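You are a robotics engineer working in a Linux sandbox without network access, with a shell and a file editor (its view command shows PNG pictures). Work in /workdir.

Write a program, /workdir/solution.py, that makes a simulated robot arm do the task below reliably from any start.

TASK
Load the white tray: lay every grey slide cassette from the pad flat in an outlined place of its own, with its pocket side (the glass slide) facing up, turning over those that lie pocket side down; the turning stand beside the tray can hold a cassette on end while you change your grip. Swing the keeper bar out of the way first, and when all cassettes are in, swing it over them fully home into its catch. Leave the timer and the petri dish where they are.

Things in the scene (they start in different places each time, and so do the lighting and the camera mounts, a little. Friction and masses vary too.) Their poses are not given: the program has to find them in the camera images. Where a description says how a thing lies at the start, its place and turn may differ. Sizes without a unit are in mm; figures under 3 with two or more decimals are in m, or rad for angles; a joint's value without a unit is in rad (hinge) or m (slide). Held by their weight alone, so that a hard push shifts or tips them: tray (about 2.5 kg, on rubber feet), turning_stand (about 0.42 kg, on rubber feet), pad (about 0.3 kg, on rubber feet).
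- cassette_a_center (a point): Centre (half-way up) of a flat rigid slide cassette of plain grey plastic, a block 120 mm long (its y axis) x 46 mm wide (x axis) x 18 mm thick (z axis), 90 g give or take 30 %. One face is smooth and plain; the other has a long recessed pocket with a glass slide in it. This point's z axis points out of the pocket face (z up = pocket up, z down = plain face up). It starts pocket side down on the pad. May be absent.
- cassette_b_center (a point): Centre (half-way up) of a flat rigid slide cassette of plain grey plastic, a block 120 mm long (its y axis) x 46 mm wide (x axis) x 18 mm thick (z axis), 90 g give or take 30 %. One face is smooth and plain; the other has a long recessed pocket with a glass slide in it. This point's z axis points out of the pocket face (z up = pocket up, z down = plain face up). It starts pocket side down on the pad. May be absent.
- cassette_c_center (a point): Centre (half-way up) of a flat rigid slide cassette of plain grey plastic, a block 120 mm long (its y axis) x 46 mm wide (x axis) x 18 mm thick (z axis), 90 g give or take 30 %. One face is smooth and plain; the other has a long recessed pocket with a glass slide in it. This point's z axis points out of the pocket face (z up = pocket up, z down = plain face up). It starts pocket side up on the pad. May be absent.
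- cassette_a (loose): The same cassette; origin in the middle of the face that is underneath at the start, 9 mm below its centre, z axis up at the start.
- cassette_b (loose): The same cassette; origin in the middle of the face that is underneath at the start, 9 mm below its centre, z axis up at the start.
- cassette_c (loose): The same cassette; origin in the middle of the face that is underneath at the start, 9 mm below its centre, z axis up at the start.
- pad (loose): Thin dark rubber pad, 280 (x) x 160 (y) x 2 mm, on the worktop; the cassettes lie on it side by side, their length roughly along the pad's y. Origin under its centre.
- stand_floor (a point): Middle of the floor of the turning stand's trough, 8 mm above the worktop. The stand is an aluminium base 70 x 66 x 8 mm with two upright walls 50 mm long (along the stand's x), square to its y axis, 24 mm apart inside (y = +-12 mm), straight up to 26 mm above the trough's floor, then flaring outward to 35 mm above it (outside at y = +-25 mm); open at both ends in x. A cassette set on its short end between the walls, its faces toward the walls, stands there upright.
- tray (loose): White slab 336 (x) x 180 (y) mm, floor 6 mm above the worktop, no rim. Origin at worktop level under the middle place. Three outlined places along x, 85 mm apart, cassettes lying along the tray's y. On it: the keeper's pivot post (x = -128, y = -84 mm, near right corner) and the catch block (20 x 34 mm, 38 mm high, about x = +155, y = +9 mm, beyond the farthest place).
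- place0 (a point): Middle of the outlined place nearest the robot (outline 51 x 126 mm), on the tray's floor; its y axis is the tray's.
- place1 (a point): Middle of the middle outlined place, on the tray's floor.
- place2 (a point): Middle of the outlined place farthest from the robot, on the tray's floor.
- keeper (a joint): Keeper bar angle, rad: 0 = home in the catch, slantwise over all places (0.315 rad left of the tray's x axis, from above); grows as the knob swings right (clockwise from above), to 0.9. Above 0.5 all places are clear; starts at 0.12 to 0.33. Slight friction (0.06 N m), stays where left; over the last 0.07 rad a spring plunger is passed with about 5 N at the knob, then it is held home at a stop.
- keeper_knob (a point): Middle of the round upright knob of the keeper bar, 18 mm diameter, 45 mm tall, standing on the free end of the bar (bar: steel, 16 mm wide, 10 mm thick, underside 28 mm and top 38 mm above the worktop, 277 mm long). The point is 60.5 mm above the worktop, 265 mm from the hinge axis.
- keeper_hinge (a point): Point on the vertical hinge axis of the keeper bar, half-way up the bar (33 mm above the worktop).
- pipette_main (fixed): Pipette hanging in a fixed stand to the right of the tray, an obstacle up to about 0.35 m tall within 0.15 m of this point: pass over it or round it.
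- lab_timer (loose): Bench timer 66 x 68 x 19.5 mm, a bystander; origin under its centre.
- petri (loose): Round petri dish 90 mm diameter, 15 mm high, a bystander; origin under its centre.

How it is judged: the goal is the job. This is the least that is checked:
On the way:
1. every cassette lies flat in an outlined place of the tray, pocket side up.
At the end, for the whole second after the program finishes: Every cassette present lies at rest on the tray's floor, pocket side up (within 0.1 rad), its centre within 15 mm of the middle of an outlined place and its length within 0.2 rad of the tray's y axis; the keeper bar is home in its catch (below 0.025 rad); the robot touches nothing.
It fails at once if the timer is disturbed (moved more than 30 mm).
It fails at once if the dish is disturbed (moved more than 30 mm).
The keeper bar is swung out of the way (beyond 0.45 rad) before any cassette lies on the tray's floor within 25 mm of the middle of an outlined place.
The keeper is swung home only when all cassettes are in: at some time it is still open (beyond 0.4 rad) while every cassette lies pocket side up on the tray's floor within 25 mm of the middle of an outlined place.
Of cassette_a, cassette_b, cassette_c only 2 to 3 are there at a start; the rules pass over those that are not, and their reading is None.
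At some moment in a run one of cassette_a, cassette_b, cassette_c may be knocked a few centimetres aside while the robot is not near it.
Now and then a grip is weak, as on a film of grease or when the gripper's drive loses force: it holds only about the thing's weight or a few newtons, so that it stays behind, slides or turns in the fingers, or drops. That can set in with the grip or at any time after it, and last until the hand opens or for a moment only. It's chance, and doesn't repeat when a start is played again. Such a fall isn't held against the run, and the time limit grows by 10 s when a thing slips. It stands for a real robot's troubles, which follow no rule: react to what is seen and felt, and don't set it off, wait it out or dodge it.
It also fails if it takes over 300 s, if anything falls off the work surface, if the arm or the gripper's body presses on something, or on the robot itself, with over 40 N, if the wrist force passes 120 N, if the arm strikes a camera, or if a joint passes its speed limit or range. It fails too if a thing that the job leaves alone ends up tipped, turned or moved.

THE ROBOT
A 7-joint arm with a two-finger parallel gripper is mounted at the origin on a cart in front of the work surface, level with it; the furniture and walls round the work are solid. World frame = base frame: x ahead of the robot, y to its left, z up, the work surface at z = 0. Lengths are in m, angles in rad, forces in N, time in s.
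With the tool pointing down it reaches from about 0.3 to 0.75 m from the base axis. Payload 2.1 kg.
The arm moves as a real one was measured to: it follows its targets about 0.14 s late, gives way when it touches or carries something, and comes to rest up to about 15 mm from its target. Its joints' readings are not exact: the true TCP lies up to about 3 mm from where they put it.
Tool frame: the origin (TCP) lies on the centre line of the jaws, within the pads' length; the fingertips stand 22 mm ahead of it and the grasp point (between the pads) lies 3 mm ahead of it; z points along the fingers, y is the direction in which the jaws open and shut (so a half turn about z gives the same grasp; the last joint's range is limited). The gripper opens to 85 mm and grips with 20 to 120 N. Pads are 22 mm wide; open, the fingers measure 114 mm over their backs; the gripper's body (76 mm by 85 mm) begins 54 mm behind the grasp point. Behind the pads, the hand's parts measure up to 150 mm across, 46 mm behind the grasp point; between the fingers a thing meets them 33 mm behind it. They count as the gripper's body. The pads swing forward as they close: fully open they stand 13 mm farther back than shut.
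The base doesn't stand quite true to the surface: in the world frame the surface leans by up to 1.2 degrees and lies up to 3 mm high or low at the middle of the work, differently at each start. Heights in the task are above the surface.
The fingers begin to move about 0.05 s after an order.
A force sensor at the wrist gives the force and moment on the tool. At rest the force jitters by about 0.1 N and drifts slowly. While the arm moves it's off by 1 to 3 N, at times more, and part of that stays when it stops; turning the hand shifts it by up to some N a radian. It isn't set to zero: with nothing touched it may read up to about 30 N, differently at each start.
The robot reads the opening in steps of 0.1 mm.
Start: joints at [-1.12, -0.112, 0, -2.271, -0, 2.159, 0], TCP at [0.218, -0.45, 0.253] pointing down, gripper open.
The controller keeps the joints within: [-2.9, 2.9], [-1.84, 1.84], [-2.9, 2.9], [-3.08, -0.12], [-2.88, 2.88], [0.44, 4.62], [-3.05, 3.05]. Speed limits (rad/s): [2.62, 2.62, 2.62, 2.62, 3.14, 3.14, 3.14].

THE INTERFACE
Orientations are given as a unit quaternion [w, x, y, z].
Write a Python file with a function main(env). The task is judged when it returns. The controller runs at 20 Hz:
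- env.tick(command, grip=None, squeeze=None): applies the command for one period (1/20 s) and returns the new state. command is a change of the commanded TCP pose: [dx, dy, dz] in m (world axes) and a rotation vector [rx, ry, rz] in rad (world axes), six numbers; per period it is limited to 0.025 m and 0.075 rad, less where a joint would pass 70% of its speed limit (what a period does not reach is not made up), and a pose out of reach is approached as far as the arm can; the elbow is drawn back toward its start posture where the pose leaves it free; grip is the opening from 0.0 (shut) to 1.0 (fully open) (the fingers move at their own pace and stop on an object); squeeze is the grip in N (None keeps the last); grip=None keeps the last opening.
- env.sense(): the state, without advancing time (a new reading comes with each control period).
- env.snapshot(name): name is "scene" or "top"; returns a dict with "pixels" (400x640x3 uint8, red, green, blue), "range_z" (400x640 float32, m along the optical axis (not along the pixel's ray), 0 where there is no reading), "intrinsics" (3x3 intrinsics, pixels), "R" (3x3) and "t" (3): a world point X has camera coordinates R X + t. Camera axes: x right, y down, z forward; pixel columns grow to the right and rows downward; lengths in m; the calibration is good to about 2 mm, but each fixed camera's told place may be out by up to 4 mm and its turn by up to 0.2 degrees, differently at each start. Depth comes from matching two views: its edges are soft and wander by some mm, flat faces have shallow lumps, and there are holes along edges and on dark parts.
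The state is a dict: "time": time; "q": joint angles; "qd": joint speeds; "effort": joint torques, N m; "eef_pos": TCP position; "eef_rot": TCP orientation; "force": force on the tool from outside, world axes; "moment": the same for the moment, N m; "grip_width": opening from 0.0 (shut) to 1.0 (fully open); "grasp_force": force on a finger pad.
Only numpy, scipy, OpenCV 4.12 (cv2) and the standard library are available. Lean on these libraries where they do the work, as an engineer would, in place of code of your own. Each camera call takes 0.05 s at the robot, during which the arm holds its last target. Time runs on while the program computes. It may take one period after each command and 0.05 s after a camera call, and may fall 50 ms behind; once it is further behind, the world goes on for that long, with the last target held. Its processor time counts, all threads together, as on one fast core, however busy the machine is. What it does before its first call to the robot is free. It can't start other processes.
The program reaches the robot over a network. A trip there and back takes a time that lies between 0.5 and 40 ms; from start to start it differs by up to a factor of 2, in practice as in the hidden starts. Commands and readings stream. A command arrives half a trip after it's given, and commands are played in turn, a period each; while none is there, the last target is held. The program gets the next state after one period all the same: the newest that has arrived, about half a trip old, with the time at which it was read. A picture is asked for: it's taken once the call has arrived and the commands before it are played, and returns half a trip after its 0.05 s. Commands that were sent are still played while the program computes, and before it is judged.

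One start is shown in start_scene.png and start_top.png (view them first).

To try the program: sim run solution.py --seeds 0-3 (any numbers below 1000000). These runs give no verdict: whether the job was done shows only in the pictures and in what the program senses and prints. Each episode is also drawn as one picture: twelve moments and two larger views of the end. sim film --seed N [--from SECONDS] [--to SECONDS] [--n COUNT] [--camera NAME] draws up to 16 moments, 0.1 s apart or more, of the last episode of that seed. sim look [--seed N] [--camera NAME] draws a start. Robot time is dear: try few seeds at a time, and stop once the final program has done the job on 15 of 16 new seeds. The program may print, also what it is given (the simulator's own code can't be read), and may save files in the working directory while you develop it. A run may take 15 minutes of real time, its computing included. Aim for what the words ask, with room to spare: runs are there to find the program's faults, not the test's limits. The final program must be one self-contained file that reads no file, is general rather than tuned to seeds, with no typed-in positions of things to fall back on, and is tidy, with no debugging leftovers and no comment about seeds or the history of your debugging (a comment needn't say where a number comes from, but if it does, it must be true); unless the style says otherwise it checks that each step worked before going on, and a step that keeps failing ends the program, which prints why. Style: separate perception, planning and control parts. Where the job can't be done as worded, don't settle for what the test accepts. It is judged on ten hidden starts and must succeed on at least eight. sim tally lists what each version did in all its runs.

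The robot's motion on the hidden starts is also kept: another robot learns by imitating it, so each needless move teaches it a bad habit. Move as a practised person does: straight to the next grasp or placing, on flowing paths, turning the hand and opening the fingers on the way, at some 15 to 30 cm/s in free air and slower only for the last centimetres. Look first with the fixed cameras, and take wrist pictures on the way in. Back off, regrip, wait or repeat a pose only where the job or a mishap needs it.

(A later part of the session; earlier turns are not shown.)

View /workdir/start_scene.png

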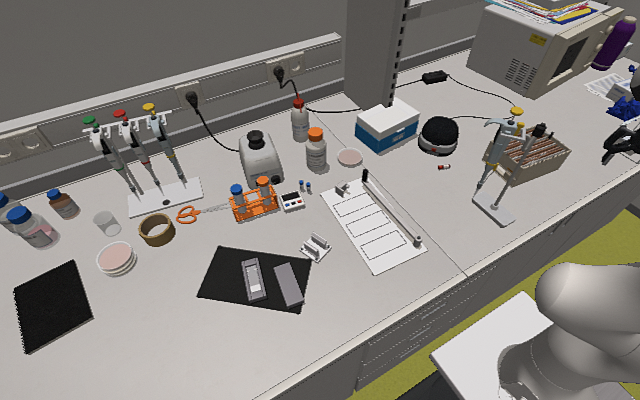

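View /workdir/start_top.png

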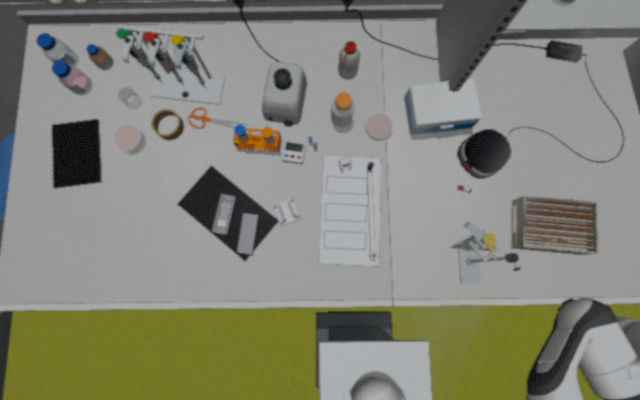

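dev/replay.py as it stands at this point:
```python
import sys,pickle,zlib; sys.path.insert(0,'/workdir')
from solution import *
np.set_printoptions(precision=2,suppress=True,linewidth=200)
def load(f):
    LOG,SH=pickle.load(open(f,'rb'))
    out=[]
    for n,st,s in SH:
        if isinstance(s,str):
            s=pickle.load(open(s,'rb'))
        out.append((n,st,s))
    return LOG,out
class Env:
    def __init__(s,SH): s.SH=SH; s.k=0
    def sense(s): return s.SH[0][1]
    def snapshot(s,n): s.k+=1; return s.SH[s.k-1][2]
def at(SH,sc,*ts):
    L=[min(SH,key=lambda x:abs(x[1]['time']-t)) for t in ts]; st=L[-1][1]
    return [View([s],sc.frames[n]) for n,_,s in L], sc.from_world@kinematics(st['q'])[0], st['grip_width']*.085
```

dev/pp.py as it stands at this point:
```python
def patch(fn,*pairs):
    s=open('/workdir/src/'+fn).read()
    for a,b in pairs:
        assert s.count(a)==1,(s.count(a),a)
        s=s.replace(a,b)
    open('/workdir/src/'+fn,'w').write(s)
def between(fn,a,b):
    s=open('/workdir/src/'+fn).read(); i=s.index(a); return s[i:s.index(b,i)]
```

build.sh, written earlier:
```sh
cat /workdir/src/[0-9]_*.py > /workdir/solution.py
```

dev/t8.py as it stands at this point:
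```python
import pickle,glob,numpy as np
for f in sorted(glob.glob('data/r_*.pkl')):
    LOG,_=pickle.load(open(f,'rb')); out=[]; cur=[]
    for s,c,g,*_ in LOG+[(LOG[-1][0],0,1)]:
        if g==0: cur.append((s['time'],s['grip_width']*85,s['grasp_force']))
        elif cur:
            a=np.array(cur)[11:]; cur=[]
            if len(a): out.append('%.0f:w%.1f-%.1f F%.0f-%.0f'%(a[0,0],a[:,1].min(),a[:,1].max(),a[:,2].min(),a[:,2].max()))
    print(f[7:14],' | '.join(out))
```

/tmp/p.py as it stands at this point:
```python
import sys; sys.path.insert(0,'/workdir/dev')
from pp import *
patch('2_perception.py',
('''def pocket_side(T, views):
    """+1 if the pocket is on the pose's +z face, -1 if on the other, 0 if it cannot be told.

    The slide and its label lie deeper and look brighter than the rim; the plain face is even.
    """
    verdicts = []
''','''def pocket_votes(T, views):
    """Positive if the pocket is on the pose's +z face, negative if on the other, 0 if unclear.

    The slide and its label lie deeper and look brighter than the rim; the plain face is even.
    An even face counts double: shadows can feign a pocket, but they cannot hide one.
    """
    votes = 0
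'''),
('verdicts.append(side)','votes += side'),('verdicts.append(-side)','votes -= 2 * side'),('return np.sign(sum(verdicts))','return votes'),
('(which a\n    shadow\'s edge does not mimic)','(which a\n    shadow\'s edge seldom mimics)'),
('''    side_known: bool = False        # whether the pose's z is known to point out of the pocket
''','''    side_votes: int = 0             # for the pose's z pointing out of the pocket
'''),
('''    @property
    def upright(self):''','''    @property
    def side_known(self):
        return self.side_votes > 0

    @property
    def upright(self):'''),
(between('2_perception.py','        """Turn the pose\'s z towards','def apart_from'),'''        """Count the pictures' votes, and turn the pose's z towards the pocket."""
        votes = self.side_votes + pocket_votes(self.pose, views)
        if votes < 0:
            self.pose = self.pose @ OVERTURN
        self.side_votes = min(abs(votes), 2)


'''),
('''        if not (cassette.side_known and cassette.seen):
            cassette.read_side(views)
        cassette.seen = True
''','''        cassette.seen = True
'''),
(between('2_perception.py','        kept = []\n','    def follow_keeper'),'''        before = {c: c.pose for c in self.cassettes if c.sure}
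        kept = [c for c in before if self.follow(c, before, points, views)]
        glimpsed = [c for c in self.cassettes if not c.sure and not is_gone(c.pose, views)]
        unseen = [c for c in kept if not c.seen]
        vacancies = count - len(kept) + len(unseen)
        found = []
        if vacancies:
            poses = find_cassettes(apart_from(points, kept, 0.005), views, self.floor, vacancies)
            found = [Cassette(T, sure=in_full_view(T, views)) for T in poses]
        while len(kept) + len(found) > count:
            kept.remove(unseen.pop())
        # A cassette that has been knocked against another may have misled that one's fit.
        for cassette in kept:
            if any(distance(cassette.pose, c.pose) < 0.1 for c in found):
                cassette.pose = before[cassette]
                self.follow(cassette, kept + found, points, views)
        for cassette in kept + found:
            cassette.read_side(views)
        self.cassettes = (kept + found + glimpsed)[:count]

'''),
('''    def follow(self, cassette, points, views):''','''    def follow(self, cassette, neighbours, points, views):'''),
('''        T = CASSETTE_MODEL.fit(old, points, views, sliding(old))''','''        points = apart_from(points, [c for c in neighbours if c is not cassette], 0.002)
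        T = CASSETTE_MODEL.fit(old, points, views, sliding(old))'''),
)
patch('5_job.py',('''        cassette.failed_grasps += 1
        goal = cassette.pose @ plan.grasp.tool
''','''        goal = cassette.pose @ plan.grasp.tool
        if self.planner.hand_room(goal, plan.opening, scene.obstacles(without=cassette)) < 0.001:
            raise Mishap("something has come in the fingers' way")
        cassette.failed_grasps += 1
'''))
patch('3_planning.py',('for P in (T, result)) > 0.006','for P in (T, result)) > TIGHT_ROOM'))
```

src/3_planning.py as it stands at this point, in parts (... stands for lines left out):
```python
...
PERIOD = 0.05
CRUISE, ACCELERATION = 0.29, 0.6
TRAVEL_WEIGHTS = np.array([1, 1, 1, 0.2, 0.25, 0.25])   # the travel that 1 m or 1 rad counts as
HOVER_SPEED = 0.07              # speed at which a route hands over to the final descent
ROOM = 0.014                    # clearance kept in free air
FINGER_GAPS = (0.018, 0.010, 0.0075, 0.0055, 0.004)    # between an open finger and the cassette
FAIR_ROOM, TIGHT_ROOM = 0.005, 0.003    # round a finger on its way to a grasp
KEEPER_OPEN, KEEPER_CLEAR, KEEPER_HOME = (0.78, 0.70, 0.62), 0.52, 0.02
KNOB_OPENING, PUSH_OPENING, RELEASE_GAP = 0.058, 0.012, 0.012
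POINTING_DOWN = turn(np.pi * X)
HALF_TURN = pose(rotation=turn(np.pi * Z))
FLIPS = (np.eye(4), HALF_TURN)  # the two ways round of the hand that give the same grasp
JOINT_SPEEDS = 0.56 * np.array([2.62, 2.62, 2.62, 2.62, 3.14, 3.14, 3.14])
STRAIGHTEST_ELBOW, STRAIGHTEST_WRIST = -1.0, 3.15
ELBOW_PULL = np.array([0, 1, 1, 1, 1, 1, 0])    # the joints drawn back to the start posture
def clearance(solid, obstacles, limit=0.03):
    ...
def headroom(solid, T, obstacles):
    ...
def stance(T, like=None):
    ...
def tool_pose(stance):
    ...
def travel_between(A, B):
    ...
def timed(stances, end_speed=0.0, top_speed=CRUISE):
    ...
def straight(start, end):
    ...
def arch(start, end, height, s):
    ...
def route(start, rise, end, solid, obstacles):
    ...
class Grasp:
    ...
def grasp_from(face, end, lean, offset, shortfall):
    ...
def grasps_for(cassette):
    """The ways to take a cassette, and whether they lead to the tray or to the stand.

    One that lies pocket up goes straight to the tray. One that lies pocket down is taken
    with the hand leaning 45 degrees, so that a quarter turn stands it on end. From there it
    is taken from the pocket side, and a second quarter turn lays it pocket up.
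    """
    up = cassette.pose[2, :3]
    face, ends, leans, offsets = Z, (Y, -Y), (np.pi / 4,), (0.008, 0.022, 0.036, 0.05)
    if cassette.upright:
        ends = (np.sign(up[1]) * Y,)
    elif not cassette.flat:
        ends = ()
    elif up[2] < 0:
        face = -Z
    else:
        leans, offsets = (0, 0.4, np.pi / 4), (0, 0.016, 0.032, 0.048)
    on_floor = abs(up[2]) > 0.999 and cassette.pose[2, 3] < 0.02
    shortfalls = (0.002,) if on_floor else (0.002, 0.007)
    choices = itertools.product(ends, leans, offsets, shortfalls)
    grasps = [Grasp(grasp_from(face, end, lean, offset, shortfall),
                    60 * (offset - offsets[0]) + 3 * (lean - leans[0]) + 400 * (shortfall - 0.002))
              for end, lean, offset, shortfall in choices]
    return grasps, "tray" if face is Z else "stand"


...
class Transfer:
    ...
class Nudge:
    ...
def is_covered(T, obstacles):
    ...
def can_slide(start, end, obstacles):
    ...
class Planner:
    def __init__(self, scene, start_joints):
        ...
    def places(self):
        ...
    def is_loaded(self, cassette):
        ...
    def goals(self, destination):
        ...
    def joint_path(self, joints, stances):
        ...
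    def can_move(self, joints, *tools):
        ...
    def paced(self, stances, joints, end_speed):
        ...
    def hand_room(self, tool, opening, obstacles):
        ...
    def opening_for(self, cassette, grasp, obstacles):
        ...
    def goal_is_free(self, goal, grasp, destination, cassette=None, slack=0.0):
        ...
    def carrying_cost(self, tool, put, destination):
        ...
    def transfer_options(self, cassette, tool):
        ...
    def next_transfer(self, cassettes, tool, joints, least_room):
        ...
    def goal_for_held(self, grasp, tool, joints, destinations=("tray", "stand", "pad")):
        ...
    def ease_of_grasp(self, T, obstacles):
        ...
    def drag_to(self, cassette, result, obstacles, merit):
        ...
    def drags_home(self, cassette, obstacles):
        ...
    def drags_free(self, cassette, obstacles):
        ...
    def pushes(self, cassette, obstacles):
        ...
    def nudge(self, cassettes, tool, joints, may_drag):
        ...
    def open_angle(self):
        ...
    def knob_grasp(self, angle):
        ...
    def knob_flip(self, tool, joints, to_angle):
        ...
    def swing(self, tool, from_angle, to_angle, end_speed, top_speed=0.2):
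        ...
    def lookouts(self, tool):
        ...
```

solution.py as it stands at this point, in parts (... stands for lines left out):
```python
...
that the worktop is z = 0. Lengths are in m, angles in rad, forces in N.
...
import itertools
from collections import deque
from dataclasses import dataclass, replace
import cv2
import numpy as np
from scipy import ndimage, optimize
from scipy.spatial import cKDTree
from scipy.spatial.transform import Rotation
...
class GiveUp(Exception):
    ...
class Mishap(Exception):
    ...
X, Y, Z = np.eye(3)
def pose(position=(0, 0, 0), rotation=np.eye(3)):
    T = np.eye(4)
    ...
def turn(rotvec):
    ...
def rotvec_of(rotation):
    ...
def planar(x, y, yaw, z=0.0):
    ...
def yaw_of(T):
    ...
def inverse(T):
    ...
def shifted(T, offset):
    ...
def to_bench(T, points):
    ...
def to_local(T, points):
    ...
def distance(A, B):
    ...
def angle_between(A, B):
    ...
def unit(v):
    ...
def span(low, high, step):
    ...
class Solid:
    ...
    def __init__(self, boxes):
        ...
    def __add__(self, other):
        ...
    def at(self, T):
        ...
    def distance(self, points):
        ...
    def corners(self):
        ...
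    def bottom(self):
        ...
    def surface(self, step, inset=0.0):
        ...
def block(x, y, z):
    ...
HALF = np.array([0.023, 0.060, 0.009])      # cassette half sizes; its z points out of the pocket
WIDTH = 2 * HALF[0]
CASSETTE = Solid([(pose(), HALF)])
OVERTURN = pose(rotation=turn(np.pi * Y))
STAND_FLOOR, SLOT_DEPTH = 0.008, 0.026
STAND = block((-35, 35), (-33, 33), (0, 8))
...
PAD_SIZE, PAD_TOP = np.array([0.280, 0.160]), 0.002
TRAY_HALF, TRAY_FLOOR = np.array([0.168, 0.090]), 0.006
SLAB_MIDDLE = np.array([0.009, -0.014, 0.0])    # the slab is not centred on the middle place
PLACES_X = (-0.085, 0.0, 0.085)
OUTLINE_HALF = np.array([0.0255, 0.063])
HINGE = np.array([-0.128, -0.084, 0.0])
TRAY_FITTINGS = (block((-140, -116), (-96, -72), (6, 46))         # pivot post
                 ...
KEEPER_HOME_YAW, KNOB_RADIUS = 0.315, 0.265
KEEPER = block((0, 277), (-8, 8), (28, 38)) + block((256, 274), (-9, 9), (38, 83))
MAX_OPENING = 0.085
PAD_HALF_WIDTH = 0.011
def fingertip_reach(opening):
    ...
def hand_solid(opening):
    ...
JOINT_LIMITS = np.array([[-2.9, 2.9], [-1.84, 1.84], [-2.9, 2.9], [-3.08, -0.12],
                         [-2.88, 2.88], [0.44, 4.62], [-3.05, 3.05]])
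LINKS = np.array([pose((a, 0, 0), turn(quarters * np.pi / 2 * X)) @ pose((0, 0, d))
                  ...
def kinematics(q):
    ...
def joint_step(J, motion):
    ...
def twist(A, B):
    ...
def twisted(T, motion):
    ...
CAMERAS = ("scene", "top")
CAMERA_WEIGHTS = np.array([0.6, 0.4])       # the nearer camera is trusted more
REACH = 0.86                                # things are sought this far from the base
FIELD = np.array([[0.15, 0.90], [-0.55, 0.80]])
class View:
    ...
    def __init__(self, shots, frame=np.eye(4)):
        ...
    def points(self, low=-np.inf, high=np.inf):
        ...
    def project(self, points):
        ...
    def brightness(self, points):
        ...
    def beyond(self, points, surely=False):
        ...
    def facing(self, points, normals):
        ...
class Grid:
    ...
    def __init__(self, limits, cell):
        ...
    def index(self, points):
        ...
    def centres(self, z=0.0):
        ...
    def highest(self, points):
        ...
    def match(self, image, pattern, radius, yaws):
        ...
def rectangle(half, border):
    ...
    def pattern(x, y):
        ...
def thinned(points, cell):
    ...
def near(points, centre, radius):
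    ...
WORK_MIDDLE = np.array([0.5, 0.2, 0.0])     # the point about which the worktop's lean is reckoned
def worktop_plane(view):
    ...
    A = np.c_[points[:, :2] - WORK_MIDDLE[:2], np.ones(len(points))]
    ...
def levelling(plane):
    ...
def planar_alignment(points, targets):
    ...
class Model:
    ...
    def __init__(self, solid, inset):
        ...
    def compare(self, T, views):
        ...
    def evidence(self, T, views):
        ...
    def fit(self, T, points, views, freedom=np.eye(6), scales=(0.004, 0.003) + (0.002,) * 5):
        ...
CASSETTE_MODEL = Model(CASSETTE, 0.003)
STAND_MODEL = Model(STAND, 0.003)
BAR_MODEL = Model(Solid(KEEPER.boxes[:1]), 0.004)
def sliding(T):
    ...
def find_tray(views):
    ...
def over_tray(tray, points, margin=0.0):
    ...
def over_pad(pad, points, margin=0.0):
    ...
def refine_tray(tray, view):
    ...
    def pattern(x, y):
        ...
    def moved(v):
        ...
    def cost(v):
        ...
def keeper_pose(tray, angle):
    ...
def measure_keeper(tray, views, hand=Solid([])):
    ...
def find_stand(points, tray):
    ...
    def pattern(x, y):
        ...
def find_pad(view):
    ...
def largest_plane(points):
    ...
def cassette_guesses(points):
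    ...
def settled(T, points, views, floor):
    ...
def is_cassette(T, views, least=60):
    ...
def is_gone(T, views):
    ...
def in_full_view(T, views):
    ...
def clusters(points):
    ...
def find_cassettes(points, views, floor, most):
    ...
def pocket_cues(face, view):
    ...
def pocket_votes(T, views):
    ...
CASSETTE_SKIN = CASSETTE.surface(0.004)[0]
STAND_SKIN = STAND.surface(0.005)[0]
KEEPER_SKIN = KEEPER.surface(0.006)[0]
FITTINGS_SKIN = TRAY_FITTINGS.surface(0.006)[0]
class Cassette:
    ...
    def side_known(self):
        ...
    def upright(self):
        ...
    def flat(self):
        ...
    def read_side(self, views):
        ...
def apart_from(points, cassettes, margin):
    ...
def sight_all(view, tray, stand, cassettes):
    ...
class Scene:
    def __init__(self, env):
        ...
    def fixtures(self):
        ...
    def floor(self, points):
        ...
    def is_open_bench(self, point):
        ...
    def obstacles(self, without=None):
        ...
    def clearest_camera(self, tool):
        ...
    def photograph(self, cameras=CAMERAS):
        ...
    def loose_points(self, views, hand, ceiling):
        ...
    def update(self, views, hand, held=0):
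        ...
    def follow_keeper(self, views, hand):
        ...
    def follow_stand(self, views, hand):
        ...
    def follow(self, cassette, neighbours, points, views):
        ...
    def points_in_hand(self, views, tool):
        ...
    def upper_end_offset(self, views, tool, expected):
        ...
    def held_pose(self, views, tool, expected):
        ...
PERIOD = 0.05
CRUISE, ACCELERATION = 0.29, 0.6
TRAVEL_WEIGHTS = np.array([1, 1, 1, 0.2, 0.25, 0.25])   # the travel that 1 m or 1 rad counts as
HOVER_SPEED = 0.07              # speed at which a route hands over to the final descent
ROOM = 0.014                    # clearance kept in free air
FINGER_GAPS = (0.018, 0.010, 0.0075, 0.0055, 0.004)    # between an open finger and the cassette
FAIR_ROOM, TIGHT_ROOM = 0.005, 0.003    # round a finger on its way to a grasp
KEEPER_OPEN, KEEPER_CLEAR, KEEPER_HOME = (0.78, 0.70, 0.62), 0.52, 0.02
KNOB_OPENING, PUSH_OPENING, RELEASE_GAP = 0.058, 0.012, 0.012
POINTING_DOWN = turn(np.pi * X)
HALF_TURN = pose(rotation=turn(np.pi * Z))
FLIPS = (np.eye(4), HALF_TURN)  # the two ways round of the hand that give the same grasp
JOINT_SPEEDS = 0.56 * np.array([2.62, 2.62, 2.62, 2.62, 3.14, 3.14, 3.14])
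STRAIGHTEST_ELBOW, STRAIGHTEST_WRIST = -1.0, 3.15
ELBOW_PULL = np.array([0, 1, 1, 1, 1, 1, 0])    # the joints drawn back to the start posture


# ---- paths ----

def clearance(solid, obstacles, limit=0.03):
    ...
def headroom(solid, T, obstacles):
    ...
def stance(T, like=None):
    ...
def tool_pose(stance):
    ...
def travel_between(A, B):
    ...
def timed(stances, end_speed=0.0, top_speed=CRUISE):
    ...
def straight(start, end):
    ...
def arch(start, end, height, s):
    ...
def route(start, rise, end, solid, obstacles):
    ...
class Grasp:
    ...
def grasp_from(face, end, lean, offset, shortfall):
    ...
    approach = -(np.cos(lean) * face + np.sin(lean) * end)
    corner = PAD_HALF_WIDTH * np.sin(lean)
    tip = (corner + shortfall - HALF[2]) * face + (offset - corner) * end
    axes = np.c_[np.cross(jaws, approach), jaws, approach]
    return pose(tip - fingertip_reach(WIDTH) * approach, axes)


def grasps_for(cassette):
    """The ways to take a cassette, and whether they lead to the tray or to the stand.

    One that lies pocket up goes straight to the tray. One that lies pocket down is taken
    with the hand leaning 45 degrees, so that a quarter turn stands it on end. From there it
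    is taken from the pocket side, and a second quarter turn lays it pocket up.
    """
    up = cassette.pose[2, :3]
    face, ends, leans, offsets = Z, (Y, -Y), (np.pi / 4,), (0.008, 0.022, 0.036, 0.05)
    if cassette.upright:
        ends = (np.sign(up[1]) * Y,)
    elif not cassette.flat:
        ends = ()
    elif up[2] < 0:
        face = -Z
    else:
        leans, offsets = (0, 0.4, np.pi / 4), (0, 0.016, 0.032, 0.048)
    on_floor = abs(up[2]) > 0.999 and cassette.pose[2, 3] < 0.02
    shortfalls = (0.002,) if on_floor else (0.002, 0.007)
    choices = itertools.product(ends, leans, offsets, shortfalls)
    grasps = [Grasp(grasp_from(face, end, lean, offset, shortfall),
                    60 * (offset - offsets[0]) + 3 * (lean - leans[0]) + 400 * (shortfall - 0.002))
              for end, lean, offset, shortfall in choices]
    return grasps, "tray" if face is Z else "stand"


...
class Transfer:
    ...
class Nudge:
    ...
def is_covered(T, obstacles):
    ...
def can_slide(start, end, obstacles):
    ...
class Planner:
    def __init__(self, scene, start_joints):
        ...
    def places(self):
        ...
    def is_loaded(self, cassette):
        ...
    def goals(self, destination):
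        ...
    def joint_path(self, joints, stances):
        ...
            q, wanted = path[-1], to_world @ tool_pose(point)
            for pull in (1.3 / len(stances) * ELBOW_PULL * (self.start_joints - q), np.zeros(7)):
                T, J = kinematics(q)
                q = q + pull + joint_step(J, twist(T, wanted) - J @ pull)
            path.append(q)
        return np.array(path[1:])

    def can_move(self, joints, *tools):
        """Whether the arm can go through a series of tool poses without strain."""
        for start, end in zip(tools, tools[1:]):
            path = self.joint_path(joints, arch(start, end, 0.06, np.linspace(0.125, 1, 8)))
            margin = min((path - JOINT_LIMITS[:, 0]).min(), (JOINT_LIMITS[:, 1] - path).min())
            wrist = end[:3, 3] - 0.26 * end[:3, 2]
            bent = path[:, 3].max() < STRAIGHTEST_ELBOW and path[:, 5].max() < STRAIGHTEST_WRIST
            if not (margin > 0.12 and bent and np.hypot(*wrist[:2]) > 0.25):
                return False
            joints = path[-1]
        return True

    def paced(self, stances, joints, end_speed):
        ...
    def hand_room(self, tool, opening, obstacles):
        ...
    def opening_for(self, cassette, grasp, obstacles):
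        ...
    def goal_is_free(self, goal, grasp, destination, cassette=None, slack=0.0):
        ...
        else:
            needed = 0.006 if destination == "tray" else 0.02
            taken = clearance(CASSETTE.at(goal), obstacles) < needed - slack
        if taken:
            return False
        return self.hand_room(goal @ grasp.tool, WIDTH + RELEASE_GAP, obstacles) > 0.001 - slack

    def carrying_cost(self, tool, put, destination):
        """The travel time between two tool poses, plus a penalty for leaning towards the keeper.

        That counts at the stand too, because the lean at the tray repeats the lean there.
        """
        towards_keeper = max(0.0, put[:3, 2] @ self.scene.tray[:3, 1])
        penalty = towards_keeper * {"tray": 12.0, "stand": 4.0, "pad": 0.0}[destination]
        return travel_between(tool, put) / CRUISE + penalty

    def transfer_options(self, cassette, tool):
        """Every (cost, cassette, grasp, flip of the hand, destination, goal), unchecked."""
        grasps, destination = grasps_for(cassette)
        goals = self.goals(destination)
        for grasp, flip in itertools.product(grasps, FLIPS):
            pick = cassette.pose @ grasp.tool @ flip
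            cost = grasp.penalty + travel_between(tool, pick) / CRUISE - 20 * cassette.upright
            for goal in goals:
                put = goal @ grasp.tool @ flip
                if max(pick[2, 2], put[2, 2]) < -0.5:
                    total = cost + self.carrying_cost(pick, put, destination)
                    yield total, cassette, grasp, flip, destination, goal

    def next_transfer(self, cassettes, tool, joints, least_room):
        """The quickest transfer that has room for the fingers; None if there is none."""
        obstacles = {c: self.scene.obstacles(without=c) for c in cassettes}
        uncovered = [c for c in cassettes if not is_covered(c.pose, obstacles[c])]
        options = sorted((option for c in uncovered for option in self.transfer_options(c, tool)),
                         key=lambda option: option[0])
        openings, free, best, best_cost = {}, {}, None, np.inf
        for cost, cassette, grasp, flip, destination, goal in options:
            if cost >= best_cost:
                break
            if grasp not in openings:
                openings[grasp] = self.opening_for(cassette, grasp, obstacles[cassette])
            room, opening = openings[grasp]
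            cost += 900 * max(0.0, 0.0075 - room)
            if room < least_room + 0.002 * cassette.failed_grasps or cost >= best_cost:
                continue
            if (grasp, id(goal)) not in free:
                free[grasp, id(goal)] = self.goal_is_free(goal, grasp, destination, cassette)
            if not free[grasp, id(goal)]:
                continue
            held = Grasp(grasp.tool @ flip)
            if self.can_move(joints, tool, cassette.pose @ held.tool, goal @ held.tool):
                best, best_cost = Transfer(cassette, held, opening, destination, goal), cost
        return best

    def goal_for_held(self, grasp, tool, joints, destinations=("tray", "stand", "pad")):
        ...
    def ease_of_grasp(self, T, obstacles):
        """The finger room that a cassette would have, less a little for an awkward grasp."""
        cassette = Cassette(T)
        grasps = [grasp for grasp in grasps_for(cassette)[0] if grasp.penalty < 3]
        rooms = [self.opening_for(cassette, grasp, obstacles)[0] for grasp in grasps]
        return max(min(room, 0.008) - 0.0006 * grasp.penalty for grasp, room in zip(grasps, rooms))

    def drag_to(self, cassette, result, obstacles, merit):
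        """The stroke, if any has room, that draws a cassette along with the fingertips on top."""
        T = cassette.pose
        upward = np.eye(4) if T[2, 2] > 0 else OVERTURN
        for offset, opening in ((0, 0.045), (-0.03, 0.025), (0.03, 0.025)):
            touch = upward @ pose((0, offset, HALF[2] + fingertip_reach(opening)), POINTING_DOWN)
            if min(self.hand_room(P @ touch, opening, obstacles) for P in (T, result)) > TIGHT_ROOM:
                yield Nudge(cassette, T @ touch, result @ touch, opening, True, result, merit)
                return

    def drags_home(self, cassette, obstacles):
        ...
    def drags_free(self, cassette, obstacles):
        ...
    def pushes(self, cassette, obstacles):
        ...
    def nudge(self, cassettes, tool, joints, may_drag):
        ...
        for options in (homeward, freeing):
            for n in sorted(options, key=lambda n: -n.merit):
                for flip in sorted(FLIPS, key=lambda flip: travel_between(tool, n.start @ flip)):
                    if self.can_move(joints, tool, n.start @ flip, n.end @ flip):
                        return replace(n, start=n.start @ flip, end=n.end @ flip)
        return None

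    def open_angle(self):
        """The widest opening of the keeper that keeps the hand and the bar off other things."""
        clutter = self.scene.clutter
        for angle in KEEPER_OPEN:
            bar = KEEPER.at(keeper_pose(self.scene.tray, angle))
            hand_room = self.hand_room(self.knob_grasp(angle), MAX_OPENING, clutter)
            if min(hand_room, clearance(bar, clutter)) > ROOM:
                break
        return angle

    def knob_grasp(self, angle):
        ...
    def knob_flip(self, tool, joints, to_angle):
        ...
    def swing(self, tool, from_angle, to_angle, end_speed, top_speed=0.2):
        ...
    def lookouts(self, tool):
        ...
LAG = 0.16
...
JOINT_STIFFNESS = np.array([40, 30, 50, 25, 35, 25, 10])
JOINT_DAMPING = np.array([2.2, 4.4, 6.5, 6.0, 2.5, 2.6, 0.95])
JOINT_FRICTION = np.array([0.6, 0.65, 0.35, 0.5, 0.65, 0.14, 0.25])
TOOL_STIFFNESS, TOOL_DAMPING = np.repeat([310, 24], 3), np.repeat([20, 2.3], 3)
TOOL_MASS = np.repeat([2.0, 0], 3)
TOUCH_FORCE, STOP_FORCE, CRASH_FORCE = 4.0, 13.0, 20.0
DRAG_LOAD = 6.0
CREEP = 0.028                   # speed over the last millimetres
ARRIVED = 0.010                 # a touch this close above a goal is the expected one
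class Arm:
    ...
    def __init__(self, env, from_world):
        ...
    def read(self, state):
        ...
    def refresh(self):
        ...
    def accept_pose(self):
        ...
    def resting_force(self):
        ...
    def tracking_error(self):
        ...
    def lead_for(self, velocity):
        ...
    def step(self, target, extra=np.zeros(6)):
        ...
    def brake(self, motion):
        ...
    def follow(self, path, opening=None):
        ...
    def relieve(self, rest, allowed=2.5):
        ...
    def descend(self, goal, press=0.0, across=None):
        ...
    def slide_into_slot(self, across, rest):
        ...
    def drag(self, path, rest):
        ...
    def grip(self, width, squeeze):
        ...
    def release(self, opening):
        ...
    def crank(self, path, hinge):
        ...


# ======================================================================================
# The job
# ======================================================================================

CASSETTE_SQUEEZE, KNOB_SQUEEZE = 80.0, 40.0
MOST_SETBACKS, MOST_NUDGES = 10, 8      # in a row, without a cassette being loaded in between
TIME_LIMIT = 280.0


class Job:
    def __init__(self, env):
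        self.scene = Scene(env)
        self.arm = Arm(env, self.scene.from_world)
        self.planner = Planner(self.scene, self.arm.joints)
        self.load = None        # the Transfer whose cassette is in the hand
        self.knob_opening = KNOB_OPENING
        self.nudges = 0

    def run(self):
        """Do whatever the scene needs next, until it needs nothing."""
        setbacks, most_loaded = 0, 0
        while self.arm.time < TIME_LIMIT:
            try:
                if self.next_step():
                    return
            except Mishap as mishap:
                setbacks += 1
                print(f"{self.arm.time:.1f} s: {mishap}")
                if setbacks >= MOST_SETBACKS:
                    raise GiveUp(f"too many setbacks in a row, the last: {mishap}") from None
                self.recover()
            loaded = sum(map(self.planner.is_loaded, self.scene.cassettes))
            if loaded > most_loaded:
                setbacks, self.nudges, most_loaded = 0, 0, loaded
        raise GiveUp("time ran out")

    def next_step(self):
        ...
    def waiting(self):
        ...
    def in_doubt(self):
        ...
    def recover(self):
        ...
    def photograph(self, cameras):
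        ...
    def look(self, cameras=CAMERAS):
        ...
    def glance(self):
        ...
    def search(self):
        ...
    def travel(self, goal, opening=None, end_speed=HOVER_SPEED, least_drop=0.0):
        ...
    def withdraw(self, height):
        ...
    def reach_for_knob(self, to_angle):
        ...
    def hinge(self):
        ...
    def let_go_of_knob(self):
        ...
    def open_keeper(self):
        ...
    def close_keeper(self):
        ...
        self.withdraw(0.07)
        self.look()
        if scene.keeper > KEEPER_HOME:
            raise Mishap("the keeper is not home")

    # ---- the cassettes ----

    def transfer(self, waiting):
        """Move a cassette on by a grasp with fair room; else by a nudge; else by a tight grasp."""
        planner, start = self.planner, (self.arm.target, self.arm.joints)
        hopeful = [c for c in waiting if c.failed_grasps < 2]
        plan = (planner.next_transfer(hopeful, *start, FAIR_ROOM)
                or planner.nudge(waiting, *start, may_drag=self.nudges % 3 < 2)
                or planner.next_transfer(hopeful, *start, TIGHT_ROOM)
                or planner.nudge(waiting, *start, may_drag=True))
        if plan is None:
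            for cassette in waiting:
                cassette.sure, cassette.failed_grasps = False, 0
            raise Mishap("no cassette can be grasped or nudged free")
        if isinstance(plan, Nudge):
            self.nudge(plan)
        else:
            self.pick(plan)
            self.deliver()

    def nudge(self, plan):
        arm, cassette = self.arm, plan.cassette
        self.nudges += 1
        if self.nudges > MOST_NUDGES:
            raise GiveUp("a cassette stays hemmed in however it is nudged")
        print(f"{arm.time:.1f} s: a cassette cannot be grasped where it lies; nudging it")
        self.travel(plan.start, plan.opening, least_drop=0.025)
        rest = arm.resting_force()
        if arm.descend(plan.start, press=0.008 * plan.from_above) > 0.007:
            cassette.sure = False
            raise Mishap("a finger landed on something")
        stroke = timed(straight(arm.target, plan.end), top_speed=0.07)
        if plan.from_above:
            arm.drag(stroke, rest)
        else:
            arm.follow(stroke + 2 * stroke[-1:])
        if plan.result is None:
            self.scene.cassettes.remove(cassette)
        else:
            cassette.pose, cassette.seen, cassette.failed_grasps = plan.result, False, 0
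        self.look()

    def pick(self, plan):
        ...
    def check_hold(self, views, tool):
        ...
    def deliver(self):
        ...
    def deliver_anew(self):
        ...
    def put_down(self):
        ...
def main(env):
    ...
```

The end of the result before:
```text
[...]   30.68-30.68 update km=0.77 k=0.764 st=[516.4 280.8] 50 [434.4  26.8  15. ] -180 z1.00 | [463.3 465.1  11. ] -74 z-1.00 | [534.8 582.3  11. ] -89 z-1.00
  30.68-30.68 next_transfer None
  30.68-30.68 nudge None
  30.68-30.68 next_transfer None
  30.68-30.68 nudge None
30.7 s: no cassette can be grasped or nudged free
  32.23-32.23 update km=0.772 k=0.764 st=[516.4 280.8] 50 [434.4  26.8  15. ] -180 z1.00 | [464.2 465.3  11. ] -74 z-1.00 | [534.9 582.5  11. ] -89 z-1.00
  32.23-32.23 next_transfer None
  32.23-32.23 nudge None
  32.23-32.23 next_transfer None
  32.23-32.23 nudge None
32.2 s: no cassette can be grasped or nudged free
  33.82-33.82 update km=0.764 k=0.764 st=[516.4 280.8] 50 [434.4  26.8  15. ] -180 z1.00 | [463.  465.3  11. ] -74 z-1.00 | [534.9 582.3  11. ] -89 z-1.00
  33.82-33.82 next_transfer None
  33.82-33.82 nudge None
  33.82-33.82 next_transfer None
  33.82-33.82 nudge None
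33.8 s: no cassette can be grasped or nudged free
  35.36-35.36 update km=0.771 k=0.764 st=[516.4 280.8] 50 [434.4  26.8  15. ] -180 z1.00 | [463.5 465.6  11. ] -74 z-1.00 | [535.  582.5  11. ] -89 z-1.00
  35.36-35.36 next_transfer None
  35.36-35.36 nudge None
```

```bash
cd /workdir && export OMP_NUM_THREADS=1 OPENBLAS_NUM_THREADS=1 && cat /tmp/o.txt | grep -i "seed\|done\|stopped" ; cat > dev/t13.py <<'E'
from replay import *
for f,t,P in (('data/r_0.44698.pkl',35.58,(.474,.5161,-69)),('data/r_0.45683.pkl',14.69,(.4395,.4554,-69)),('data/r_0.45683.pkl',14.69,(.4689,.5415,-73))):
    LOG,SH=load(f); sc=Scene(Env(SH)); pl=Planner(sc,LOG[0][0]['q']); sc.keeper=.765
    l=min(LOG,key=lambda l:abs(l[0]['time']-t)); q=l[0]['q']; tool=l[3]; print(f,'q',q,'stand',np.degrees(yaw_of(sc.stand)))
    c=min(sc.cassettes,key=lambda c:np.hypot(*(c.pose[:2,3]-P[:2]))); sc.cassettes=[c]; ob=sc.obstacles(c)
    for cost,c,g,flip,d,goal in sorted(pl.transfer_options(c,tool),key=lambda o:o[0]):
        if g.penalty>.1: continue
        a=c.pose@g.tool@flip; b=goal@g.tool@flip
        p1=pl.joint_path(q,arch(tool,a,.06,np.linspace(.125,1,8))); p2=pl.joint_path(p1[-1],arch(a,b,.06,np.linspace(.125,1,8)))
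        print('%.1f'%cost,'room %.3f'%pl.opening_for(c,g,ob)[0],pl.goal_is_free(goal,g,d,c),pl.can_move(q,tool,a),pl.can_move(q,tool,a,b),'z',a[:3,2],p1[-1],'z',b[:3,2],p2[-1])
E
python3 dev/t13.py
```

```text
seed 203: ran (76.13 s, 2.89 s of it while the program computed)
    Done: every cassette is in the tray and the keeper is home.
seed 203 drawn, picture: /workdir/pics/film_51_203.png
seed 200: ran (42.22 s, 14.27 s of it while the program computed)
    Stopped: too many setbacks in a row, the last: no cassette can be grasped or nudged free
seed 200 drawn, picture: /workdir/pics/film_52_200.png
data/r_0.44698.pkl q [ 0.12  0.41  0.01 -2.25 -0.03  2.67 -1.37] stand 40.36798156049082
3.6 room 0.010 True False False z [-0.66 -0.25 -0.71] [ 0.89  2.86  0.19  2.25  0.05 -0.1   0.45] z [ 0.46 -0.54 -0.71] [ 0.63  2.54 -0.39  1.43 -0.65  1.04  1.49]
3.7 room 0.010 True False False z [ 0.66  0.25 -0.71] [ 1.61  0.94 -0.63 -2.09  0.47  3.45  0.48] z [ 0.46 -0.54 -0.71] [ 1.72  0.53 -0.94 -2.35 -0.62  2.47 -0.92]
3.9 room 0.010 True False False z [-0.66 -0.25 -0.71] [ 2.31  0.18  0.8  -2.46 -0.45 -0.9  -3.15] z [ 0.46 -0.54 -0.71] [ 22.56 -17.53 -18.08 -12.4    8.14 -24.73  -1.13]
4.0 room 0.010 True False False z [ 0.66  0.25 -0.71] [ 1.75  1.07 -0.98 -2.07 -0.6   3.46 -1.54] z [ 0.46 -0.54 -0.71] [ 1.24  0.36 -0.46 -2.31 -0.93  2.3  -3.87]
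5.7 room 0.010 True False False z [ 0.66  0.25 -0.71] [ 1.61  0.94 -0.63 -2.09  0.47  3.45  0.48] z [-0.46  0.54 -0.71] [-0.36  0.55  0.57 -2.05  0.43  2.07  0.77]
5.8 room 0.010 True False False z [-0.66 -0.25 -0.71] [ 0.89  2.86  0.19  2.25  0.05 -0.1   0.45] z [-0.46  0.54 -0.71] [ 0.35  2.25  0.45  1.13  0.42  0.77 -1.89]
6.0 room 0.010 True False False z [ 0.66  0.25 -0.71] [ 1.75  1.07 -0.98 -2.07 -0.6   3.46 -1.54] z [-0.46  0.54 -0.71] [-0.56  0.63  0.78 -2.06  0.27  2.12 -2.26]
6.1 room 0.010 True False False z [-0.66 -0.25 -0.71] [ 2.31  0.18  0.8  -2.46 -0.45 -0.9  -3.15] z [-0.46  0.54 -0.71] [-22.32  28.25  31.39  -1.66 -24.59   0.15 -40.91]
data/r_0.45683.pkl q [ 0.1   0.21 -0.09 -2.61  0.05  2.84 -1.62] stand 50.4468106137512
3.4 room 0.010 True False False z [-0.66 -0.25 -0.71] [ 0.66  1.5   0.14 -0.29  0.12  1.06  0.4 ] z [ 0.55 -0.45 -0.71] [ 0.55  2.43 -0.47  1.29 -0.54  1.23  1.41]
3.6 room 0.010 True False False z [ 0.66  0.25 -0.71] [ 1.38  0.77 -0.3  -2.26  0.78  3.7   0.06] z [ 0.55 -0.45 -0.71] [ 1.79  0.82 -1.06 -2.22 -0.25  2.68 -1.32]
3.7 room 0.010 True False False z [-0.66 -0.25 -0.71] [ 0.66  1.53  0.25 -0.23  0.01  1.03 -2.73] z [ 0.55 -0.45 -0.71] [ 0.6   2.44 -0.39  1.28 -0.59  1.24 -1.75]
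3.9 room 0.010 True False False z [ 0.66  0.25 -0.71] [ 1.83  0.98 -0.9  -2.36 -0.09  3.58 -2.02] z [ 0.55 -0.45 -0.71] [ 1.43  0.55 -0.71 -2.17 -0.83  2.51 -4.08]
5.3 room 0.010 True False False z [ 0.66  0.25 -0.71] [ 1.38  0.77 -0.3  -2.26  0.78  3.7   0.06] z [-0.55  0.45 -0.71] [ 0.13  0.72  0.14 -1.6   0.53  1.79  0.69]
5.5 room 0.010 True False False z [-0.66 -0.25 -0.71] [ 0.66  1.5   0.14 -0.29  0.12  1.06  0.4 ] z [-0.55  0.45 -0.71] [ 0.3   2.    0.31  0.69  0.41  0.88 -2.02]
5.5 room 0.010 True False False z [ 0.66  0.25 -0.71] [ 1.83  0.98 -0.9  -2.36 -0.09  3.58 -2.02] z [-0.55  0.45 -0.71] [-0.17  0.79  0.51 -1.62  0.28  1.87 -2.31]
5.8 room 0.010 True False False z [-0.66 -0.25 -0.71] [ 0.66  1.53  0.25 -0.23  0.01  1.03 -2.73] z [-0.55  0.45 -0.71] [ 0.32  1.99  0.35  0.69  0.37  0.87 -5.17]
data/r_0.45683.pkl q [ 0.1   0.21 -0.09 -2.61  0.05  2.84 -1.62] stand 50.4468106137512
3.8 room 0.010 True False False z [-0.67 -0.21 -0.71] [ 0.52  0.02  0.2  -3.    0.13  2.31  0.42] z [ 0.55 -0.45 -0.71] [ 1.15  0.46 -0.42 -2.15 -1.01  2.4   2.3 ]
4.0 room 0.010 True False False z [ 0.67  0.21 -0.71] [ 1.76  1.04 -0.78 -2.03  0.35  3.32  0.77] z [ 0.55 -0.45 -0.71] [ 1.48  0.57 -0.77 -2.18 -0.78  2.53 -0.97]
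4.0 room 0.010 True False False z [-0.67 -0.21 -0.71] [-0.06 -0.13  0.36 -3.52 -0.1   2.51 -2.86] z [ 0.55 -0.45 -0.71] [ 30.53  -3.34  14.61   3.81 -24.02  19.03  33.48]
4.2 room 0.010 True False False z [ 0.67  0.21 -0.71] [ 1.71  1.02 -0.95 -1.9  -1.09  3.27 -1.03] z [ 0.55 -0.45 -0.71] [ 1.08  0.45 -0.34 -2.15 -1.05  2.37 -3.96]
5.7 room 0.010 True False False z [ 0.67  0.21 -0.71] [ 1.76  1.04 -0.78 -2.03  0.35  3.32  0.77] z [-0.55  0.45 -0.71] [ 0.09  0.72  0.19 -1.6   0.5   1.8   0.7 ]
5.9 room 0.010 True False False z [ 0.67  0.21 -0.71] [ 1.71  1.02 -0.95 -1.9  -1.09  3.27 -1.03] z [-0.55  0.45 -0.71] [-0.15  0.78  0.49 -1.62  0.3   1.86 -2.32]
5.9 room 0.010 True False False z [-0.67 -0.21 -0.71] [ 0.52  0.02  0.2  -3.    0.13  2.31  0.42] z [-0.55  0.45 -0.71] [ 0.33  1.99  0.38  0.69  0.34  0.87 -2.04]
6.1 room 0.010 True False False z [-0.67 -0.21 -0.71] [-0.06 -0.13  0.36 -3.52 -0.1   2.51 -2.86] z [-0.55  0.45 -0.71] [  6.37  -5.58 -12.37 -14.2    0.5    8.09  -5.58]
```

```bash
cd /workdir && export OMP_NUM_THREADS=1 OPENBLAS_NUM_THREADS=1 && nproc && cat > dev/t14.py <<'E'
from replay import *
import glob
out=[]
for f in sorted(glob.glob('data/r_*.pkl')):
    LOG,SH=load(f); sc=Scene(Env(SH)); sc.env=None; q=np.array([l[0]['q'] for l in LOG])
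    rel=[k for k in range(1,len(LOG)) if LOG[k][2]>0 and LOG[k-1][2]==0]
    st=[(LOG[k][0]['q'],LOG[k][3]) for k in rel[:-1] if distance(LOG[k][3],sc.stand)>.11]
    out.append((sc,LOG[0][0]['q'],st))
    print(f[9:14],'pad',sc.pad[:2,3],np.degrees(yaw_of(sc.pad)).round(),'stand',sc.stand[:2,3],np.degrees(yaw_of(sc.stand)).round(),'tray',sc.tray[:2,3],'q6max %.2f q4max %.2f'%(q[:,5].max(),q[:,3].max()),q[:,0].max().round(2),[np.degrees(yaw_of(inverse(sc.pad)@c.pose)).round()%180 for c in sc.cassettes])
pickle.dump(out,open('data/scenes.pk','wb'))
E
python3 dev/t14.py | sed 's/np.float64//g'
```

```text
1
44656 pad [0.47 0.39] 65.0 stand [0.51 0.2 ] 26.0 tray [ 0.58 -0.02] q6max 2.74 q4max -1.39 0.89 [(30.0), (27.0), (27.0)]
44698 pad [0.45 0.42] 79.0 stand [0.45 0.23] 40.0 tray [0.54 0.06] q6max 3.12 q4max -1.09 1.26 [(32.0), (28.0), (27.0)]
44817 pad [0.44 0.49] 58.0 stand [0.49 0.3 ] 27.0 tray [ 0.54 -0.06] q6max 3.02 q4max -1.58 1.08 [(30.0), (29.0)]
45293 pad [0.4  0.47] 65.0 stand [0.39 0.18] 23.0 tray [0.54 0.02] q6max 2.70 q4max -1.06 0.87 [(26.0), (26.0)]
45294 pad [0.44 0.39] 65.0 stand [0.48 0.21] 43.0 tray [0.53 0.06] q6max 2.66 q4max -1.58 0.79 [(29.0), (27.0)]
45431 pad [0.39 0.38] 72.0 stand [0.46 0.21] 43.0 tray [0.53 0.03] q6max 2.91 q4max -1.02 1.47 [(26.0), (31.0), (21.0)]
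45526 pad [0.42 0.37] 58.0 stand [0.46 0.2 ] 21.0 tray [0.53 0.05] q6max 2.71 q4max -1.74 0.87 [(28.0), (32.0)]
45533 pad [0.39 0.4 ] 65.0 stand [0.42 0.21] 40.0 tray [ 0.56 -0.07] q6max 2.69 q4max -1.41 0.83 [(26.0), (28.0)]
45633 pad [0.4  0.46] 65.0 stand [0.51 0.3 ] 21.0 tray [0.53 0.05] q6max 2.93 q4max -1.74 1.27 [(24.0), (29.0)]
45645 pad [0.47 0.44] 72.0 stand [0.45 0.24] 26.0 tray [0.53 0.05] q6max 3.08 q4max -1.71 1.11 [(26.0), (29.0)]
45683 pad [0.44 0.46] 79.0 stand [0.52 0.28] 50.0 tray [0.52 0.03] q6max 3.17 q4max -1.68 2.03 [(28.0), (23.0), (31.0)]
45838 pad [0.42 0.31] 52.0 stand [0.56 0.22] 30.0 tray [0.53 0.05] q6max 2.83 q4max -1.06 0.91 [(32.0), (35.0), (27.0)]
46049 pad [0.44 0.46] 65.0 stand [0.49 0.2 ] 24.0 tray [0.55 0.01] q6max 2.98 q4max -1.63 1.36 [(25.0), (27.0), (31.0)]
46092 pad [0.53 0.46] 52.0 stand [0.56 0.27] 18.0 tray [0.54 0.06] q6max 2.88 q4max -1.61 1.22 [(29.0), (34.0)]
46358 pad [0.46 0.4 ] 72.0 stand [0.44 0.21] 35.0 tray [0.53 0.05] q6max 3.01 q4max -1.30 1.13 [(32.0), (22.0), (21.0)]
46827 pad [0.43 0.4 ] 52.0 stand [0.55 0.23] 41.0 tray [0.54 0.05] q6max 2.90 q4max -1.58 1.1 [(35.0), (33.0)]
46903 pad [0.42 0.46] 58.0 stand [0.47 0.29] 25.0 tray [0.53 0.06] q6max 2.81 q4max -1.38 1.39 [(31.0), (35.0), (29.0)]
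47414 pad [0.54 0.4 ] 45.0 stand [0.56 0.23] 22.0 tray [0.55 0.07] q6max 2.89 q4max -1.66 1.0 [(25.0), (36.0)]
48056 pad [0.43 0.42] 58.0 stand [0.47 0.25] 35.0 tray [0.53 0.06] q6max 2.96 q4max -1.67 1.44 [(37.0), (32.0), (34.0)]
48400 pad [0.49 0.31] 38.0 stand [0.45 0.13] 20.0 tray [ 0.56 -0.03] q6max 2.76 q4max -1.49 0.64 [(30.0), (27.0)]
48763 pad [0.46 0.39] 52.0 stand [0.56 0.24] 42.0 tray [0.53 0.05] q6max 2.98 q4max -1.51 1.05 [(36.0), (28.0)]
```

```bash
cd /workdir && export OMP_NUM_THREADS=1 OPENBLAS_NUM_THREADS=1 && cat > /tmp/p.py <<'E'
import sys; sys.path.insert(0,'/workdir/dev')
from pp import *
patch('3_planning.py',('''        face = -Z
''','''        face, leans = -Z, FLIP_LEANS
'''),('3 * (lean - leans[0])','3 * abs(lean - leans[0])'),('FLIPS = (','FLIP_LEANS = (np.pi / 4, 0.56)\nFLIPS = ('))
E
python3 /tmp/p.py && sh dev/build.sh && cat > dev/mc.py <<'E'
from replay import *
import solution,copy,time
S=pickle.load(open('data/scenes.pk','rb'))
def trial(sc,pl,T,q,tool):
    c=Cassette(T,2); sc.cassettes=[c]; sc.keeper=.765; legs=[]
    for leg in range(4):
        p=pl.next_transfer([c],tool,q,FAIR_ROOM)
        if p is None and hasattr(pl,'repositioning'): p=pl.repositioning([c],tool,q)
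        if p is None: return 'F%d'%leg,legs
        for b in (c.pose@p.grasp.tool,p.goal@p.grasp.tool):
            q=pl.joint_path(q,arch(tool,b,.06,np.linspace(.05,1,20)))[-1]; tool=b; legs.append(q)
        c.pose=p.goal
        if p.destination=='tray': return 'ok%d'%leg,legs
    return 'loop',legs
def run(mode,n):
    rng=np.random.default_rng(1); res=[]; t0=time.time()
    for sc0,q0,st in S:
        sc=copy.copy(sc0); pl=Planner(sc,q0)
        for k in range(n):
            a=rng.uniform(0,7); r=rng.uniform(0,.07); y0=np.mean([yaw_of(c.pose)%np.pi for c in sc0.cassettes])
            xy=to_bench(sc.pad,np.array([rng.choice([-.09,0,.09]),0,0]))[:2]+r*np.array([np.cos(a),np.sin(a)])
            T=planar(*xy,y0+rng.uniform(-.25,.25) if mode=='knock' else rng.uniform(0,7),.011)@OVERTURN; q,tool=st[rng.integers(len(st))]
            if clearance(CASSETTE.at(T),to_bench(sc.stand,STAND_SKIN))<.02: continue
            o,legs=trial(sc,pl,T,q,tool); res.append(o)
            if o[:2]!='ok' and V: print('   ',o,xy,np.degrees(yaw_of(T))%180//1,np.hypot(*xy).round(2))
    import collections; print(mode,collections.Counter(res),round(time.time()-t0))
if __name__=='__main__':
  V=0
  for L,W in (((np.pi/4,),3.15),((np.pi/4,.56),3.15),((np.pi/4,.56),3.5)):
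    solution.FLIP_LEANS=L; solution.STRAIGHTEST_WRIST=W; print(L,W); V=W>3.2
    run('knock',10); run('drop',6)
E
python3 dev/mc.py
```

```text
(0.7853981633974483,) 3.15
knock Counter({'ok1': 176, 'F0': 27}) 14
drop Counter({'ok1': 96, 'F0': 26}) 8
(0.7853981633974483, 0.56) 3.15
knock Counter({'ok1': 199, 'F0': 4}) 13
drop Counter({'ok1': 110, 'F0': 12}) 9
(0.7853981633974483, 0.56) 3.5
    F0 [0.48 0.41] 109.0 0.63
knock Counter({'ok1': 202, 'F0': 1}) 12
    F0 [0.61 0.46] 37.0 0.77
drop Counter({'ok1': 121, 'F0': 1}) 7
```

```bash
cd /workdir && export OMP_NUM_THREADS=1 OPENBLAS_NUM_THREADS=1 && cat > /tmp/p.py <<'E'
import sys; sys.path.insert(0,'/workdir/dev')
from pp import *
patch('3_planning.py',
('FLIP_LEANS = (np.pi / 4, 0.56)\n',''),
('STRAIGHTEST_ELBOW, STRAIGHTEST_WRIST = -1.0, 3.15','STRAIGHTEST_ELBOW, EASY_WRIST, FARTHEST_WRIST = -1.0, 3.1, 3.55     # joints 4 and 6'),
(between('3_planning.py','def grasps_for','    on_floor ='),'''def grasps_for(cassette, aside=False):
    """The ways to take a cassette, and where they lead: to the tray, the stand, or (if it is
    only to be laid `aside`) the pad.

    One that lies pocket up goes straight to the tray. One that lies pocket down is taken
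    with the hand leaning, so that a quarter turn stands it on end. From there it is taken
    from the pocket side, and a second quarter turn lays it pocket up.
    """
    up = cassette.pose[2, :3]
    face = -Z if cassette.flat and up[2] < 0 else Z
    destination = "pad" if aside else "tray" if face is Z else "stand"
    ends, leans, offsets = (Y, -Y), (np.pi / 4,), (0.008, 0.022, 0.036, 0.05)
    if cassette.upright:
        ends = (np.sign(up[1]) * Y,)
    elif not cassette.flat:
        ends = ()
    elif destination == "stand":
        leans = (np.pi / 4, 0.56)
    else:
        leans, offsets = (0, 0.4, np.pi / 4), (0, 0.016, 0.032, 0.048)
'''),
('''    return grasps, "tray" if face is Z else "stand"''','''    return grasps, destination'''),
(between('3_planning.py','    def can_move','    def paced'),'''    def strain(self, joints, *tools):
        """A penalty for the postures on the way through some tool poses; infinite if too hard."""
        penalty = 0.0
        for start, end in zip(tools, tools[1:]):
            path = self.joint_path(joints, arch(start, end, 0.06, np.linspace(0.125, 1, 8)))
            margin = min((path - JOINT_LIMITS[:, 0]).min(), (JOINT_LIMITS[:, 1] - path).min())
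            elbow, wrist = path[:, 3].max(), path[:, 5].max()
            cramped = np.hypot(*to_bench(end, -0.26 * Z)[:2]) < 0.25
            if margin < 0.12 or elbow > STRAIGHTEST_ELBOW or wrist > FARTHEST_WRIST or cramped:
                return np.inf
            joints, penalty = path[-1], max(penalty, 10 * (wrist - EASY_WRIST))
        return penalty

    def can_move(self, joints, *tools):
        return self.strain(joints, *tools) < np.inf

'''),
(between('3_planning.py','    def carrying_cost','        goals = self.goals(destination)\n        for grasp, flip'),'''    def carrying_cost(self, tool, put, destination):
        """The travel time between two tool poses, plus a penalty for an awkward goal.

        On the pad, a cassette is best taken up again if it lies near, and across the arm's
        reach. At the tray, the hand should lean away from the keeper; at the stand too, because
        the lean at the tray repeats the lean there.
        """
        if destination == "pad":
            outward = put[:3, 3] * (1, 1, 0)
            penalty = 10 * np.linalg.norm(outward) - 6 * abs(put[:3, 1] @ unit(outward)) + 6
        else:
            towards_keeper = max(0.0, put[:3, 2] @ self.scene.tray[:3, 1])
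            penalty = towards_keeper * (12.0 if destination == "tray" else 4.0)
        return travel_between(tool, put) / CRUISE + penalty

    def transfer_options(self, cassette, tool, aside):
        """Every (cost, cassette, grasp, flip of the hand, destination, goal), unchecked."""
        grasps, destination = grasps_for(cassette, aside)
'''),
('tool, joints, least_room):','tool, joints, least_room, aside=False):'),
('''        options = sorted((option for c in uncovered for option in self.transfer_options(c, tool)),
                         key=lambda option: option[0])
''','''        options = [option for c in uncovered for option in self.transfer_options(c, tool, aside)]
        options.sort(key=lambda option: option[0])
'''),
('''            if self.can_move(joints, tool, cassette.pose @ held.tool, goal @ held.tool):
''','''            cost += self.strain(joints, tool, cassette.pose @ held.tool, goal @ held.tool)
            if cost < best_cost:
'''),
('''    def drag_to(''','''    def is_stuck(self, cassette):
        """Whether the fingers cannot get round a cassette, as opposed to the arm not reaching."""
        obstacles = self.scene.obstacles(without=cassette)
        return (not cassette.flat or cassette.failed_grasps > 0
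                or is_covered(cassette.pose, obstacles)
                or self.ease_of_grasp(cassette.pose, obstacles) < FAIR_ROOM)

    def drag_to('''),
('''    def open_angle(''','''    def next_move(self, cassettes, tool, joints, may_drag):
        """The most promising Transfer or Nudge for the cassettes; None if there is none."""
        hopeful = [c for c in cassettes if c.failed_grasps < 2]
        return (self.next_transfer(hopeful, tool, joints, FAIR_ROOM)
                or self.nudge(list(filter(self.is_stuck, cassettes)), tool, joints, may_drag)
                or self.next_transfer(hopeful, tool, joints, TIGHT_ROOM)
                or self.next_transfer(hopeful, tool, joints, FAIR_ROOM, aside=True)
                or self.nudge(cassettes, tool, joints, True))

    def open_angle('''),
)
patch('5_job.py',
(between('5_job.py','    def transfer','        self.travel(plan.start'),'''    def transfer(self, waiting):
        arm = self.arm
        plan = self.planner.next_move(waiting, arm.target, arm.joints, self.detours % 3 < 2)
        if plan is None:
            for cassette in waiting:
                cassette.sure, cassette.failed_grasps = False, 0
            raise Mishap("no cassette can be grasped or nudged free")
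        if isinstance(plan, Nudge) or plan.destination == "pad":
            self.detours += 1
            if self.detours > MOST_DETOURS:
                raise GiveUp("a cassette stays out of the fingers' reach however it is moved")
            print(f"{arm.time:.1f} s: a cassette lies awkwardly and has to be shifted first")
        if isinstance(plan, Nudge):
            self.nudge(plan)
        else:
            self.pick(plan)
            self.deliver()

    def nudge(self, plan):
        arm, cassette = self.arm, plan.cassette
'''),
('        self.nudges = 0\n','        self.detours = 0        # moves that only make a cassette easier to grasp\n'),
('setbacks, self.nudges,','setbacks, self.detours,'),('MOST_SETBACKS, MOST_NUDGES = 10, 8      #','MOST_SETBACKS, MOST_DETOURS = 10, 8     #'))
s=open('/workdir/dev/mc.py').read()
s=s.replace("p=pl.next_transfer([c],tool,q,FAIR_ROOM)","p=pl.next_move([c],tool,q,True)").replace("if p is None: return","if p is None or isinstance(p,Nudge): return")
s=s[:s.index("  V=0")]+"  V=1; run('knock',15); run('drop',15)\n"
open('/workdir/dev/mc.py','w').write(s)
E
python3 /tmp/p.py && sh dev/build.sh && awk 'length>100{print FILENAME": "FNR": "$0}' solution.py; python3 dev/mc.py
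```

```text
solution.py: 1087:                     60 * (offset - offsets[0]) + 3 * abs(lean - leans[0]) + 400 * (shortfall - 0.002))
knock Counter({'ok1': 308}) 19
drop Counter({'ok1': 301}) 21
```

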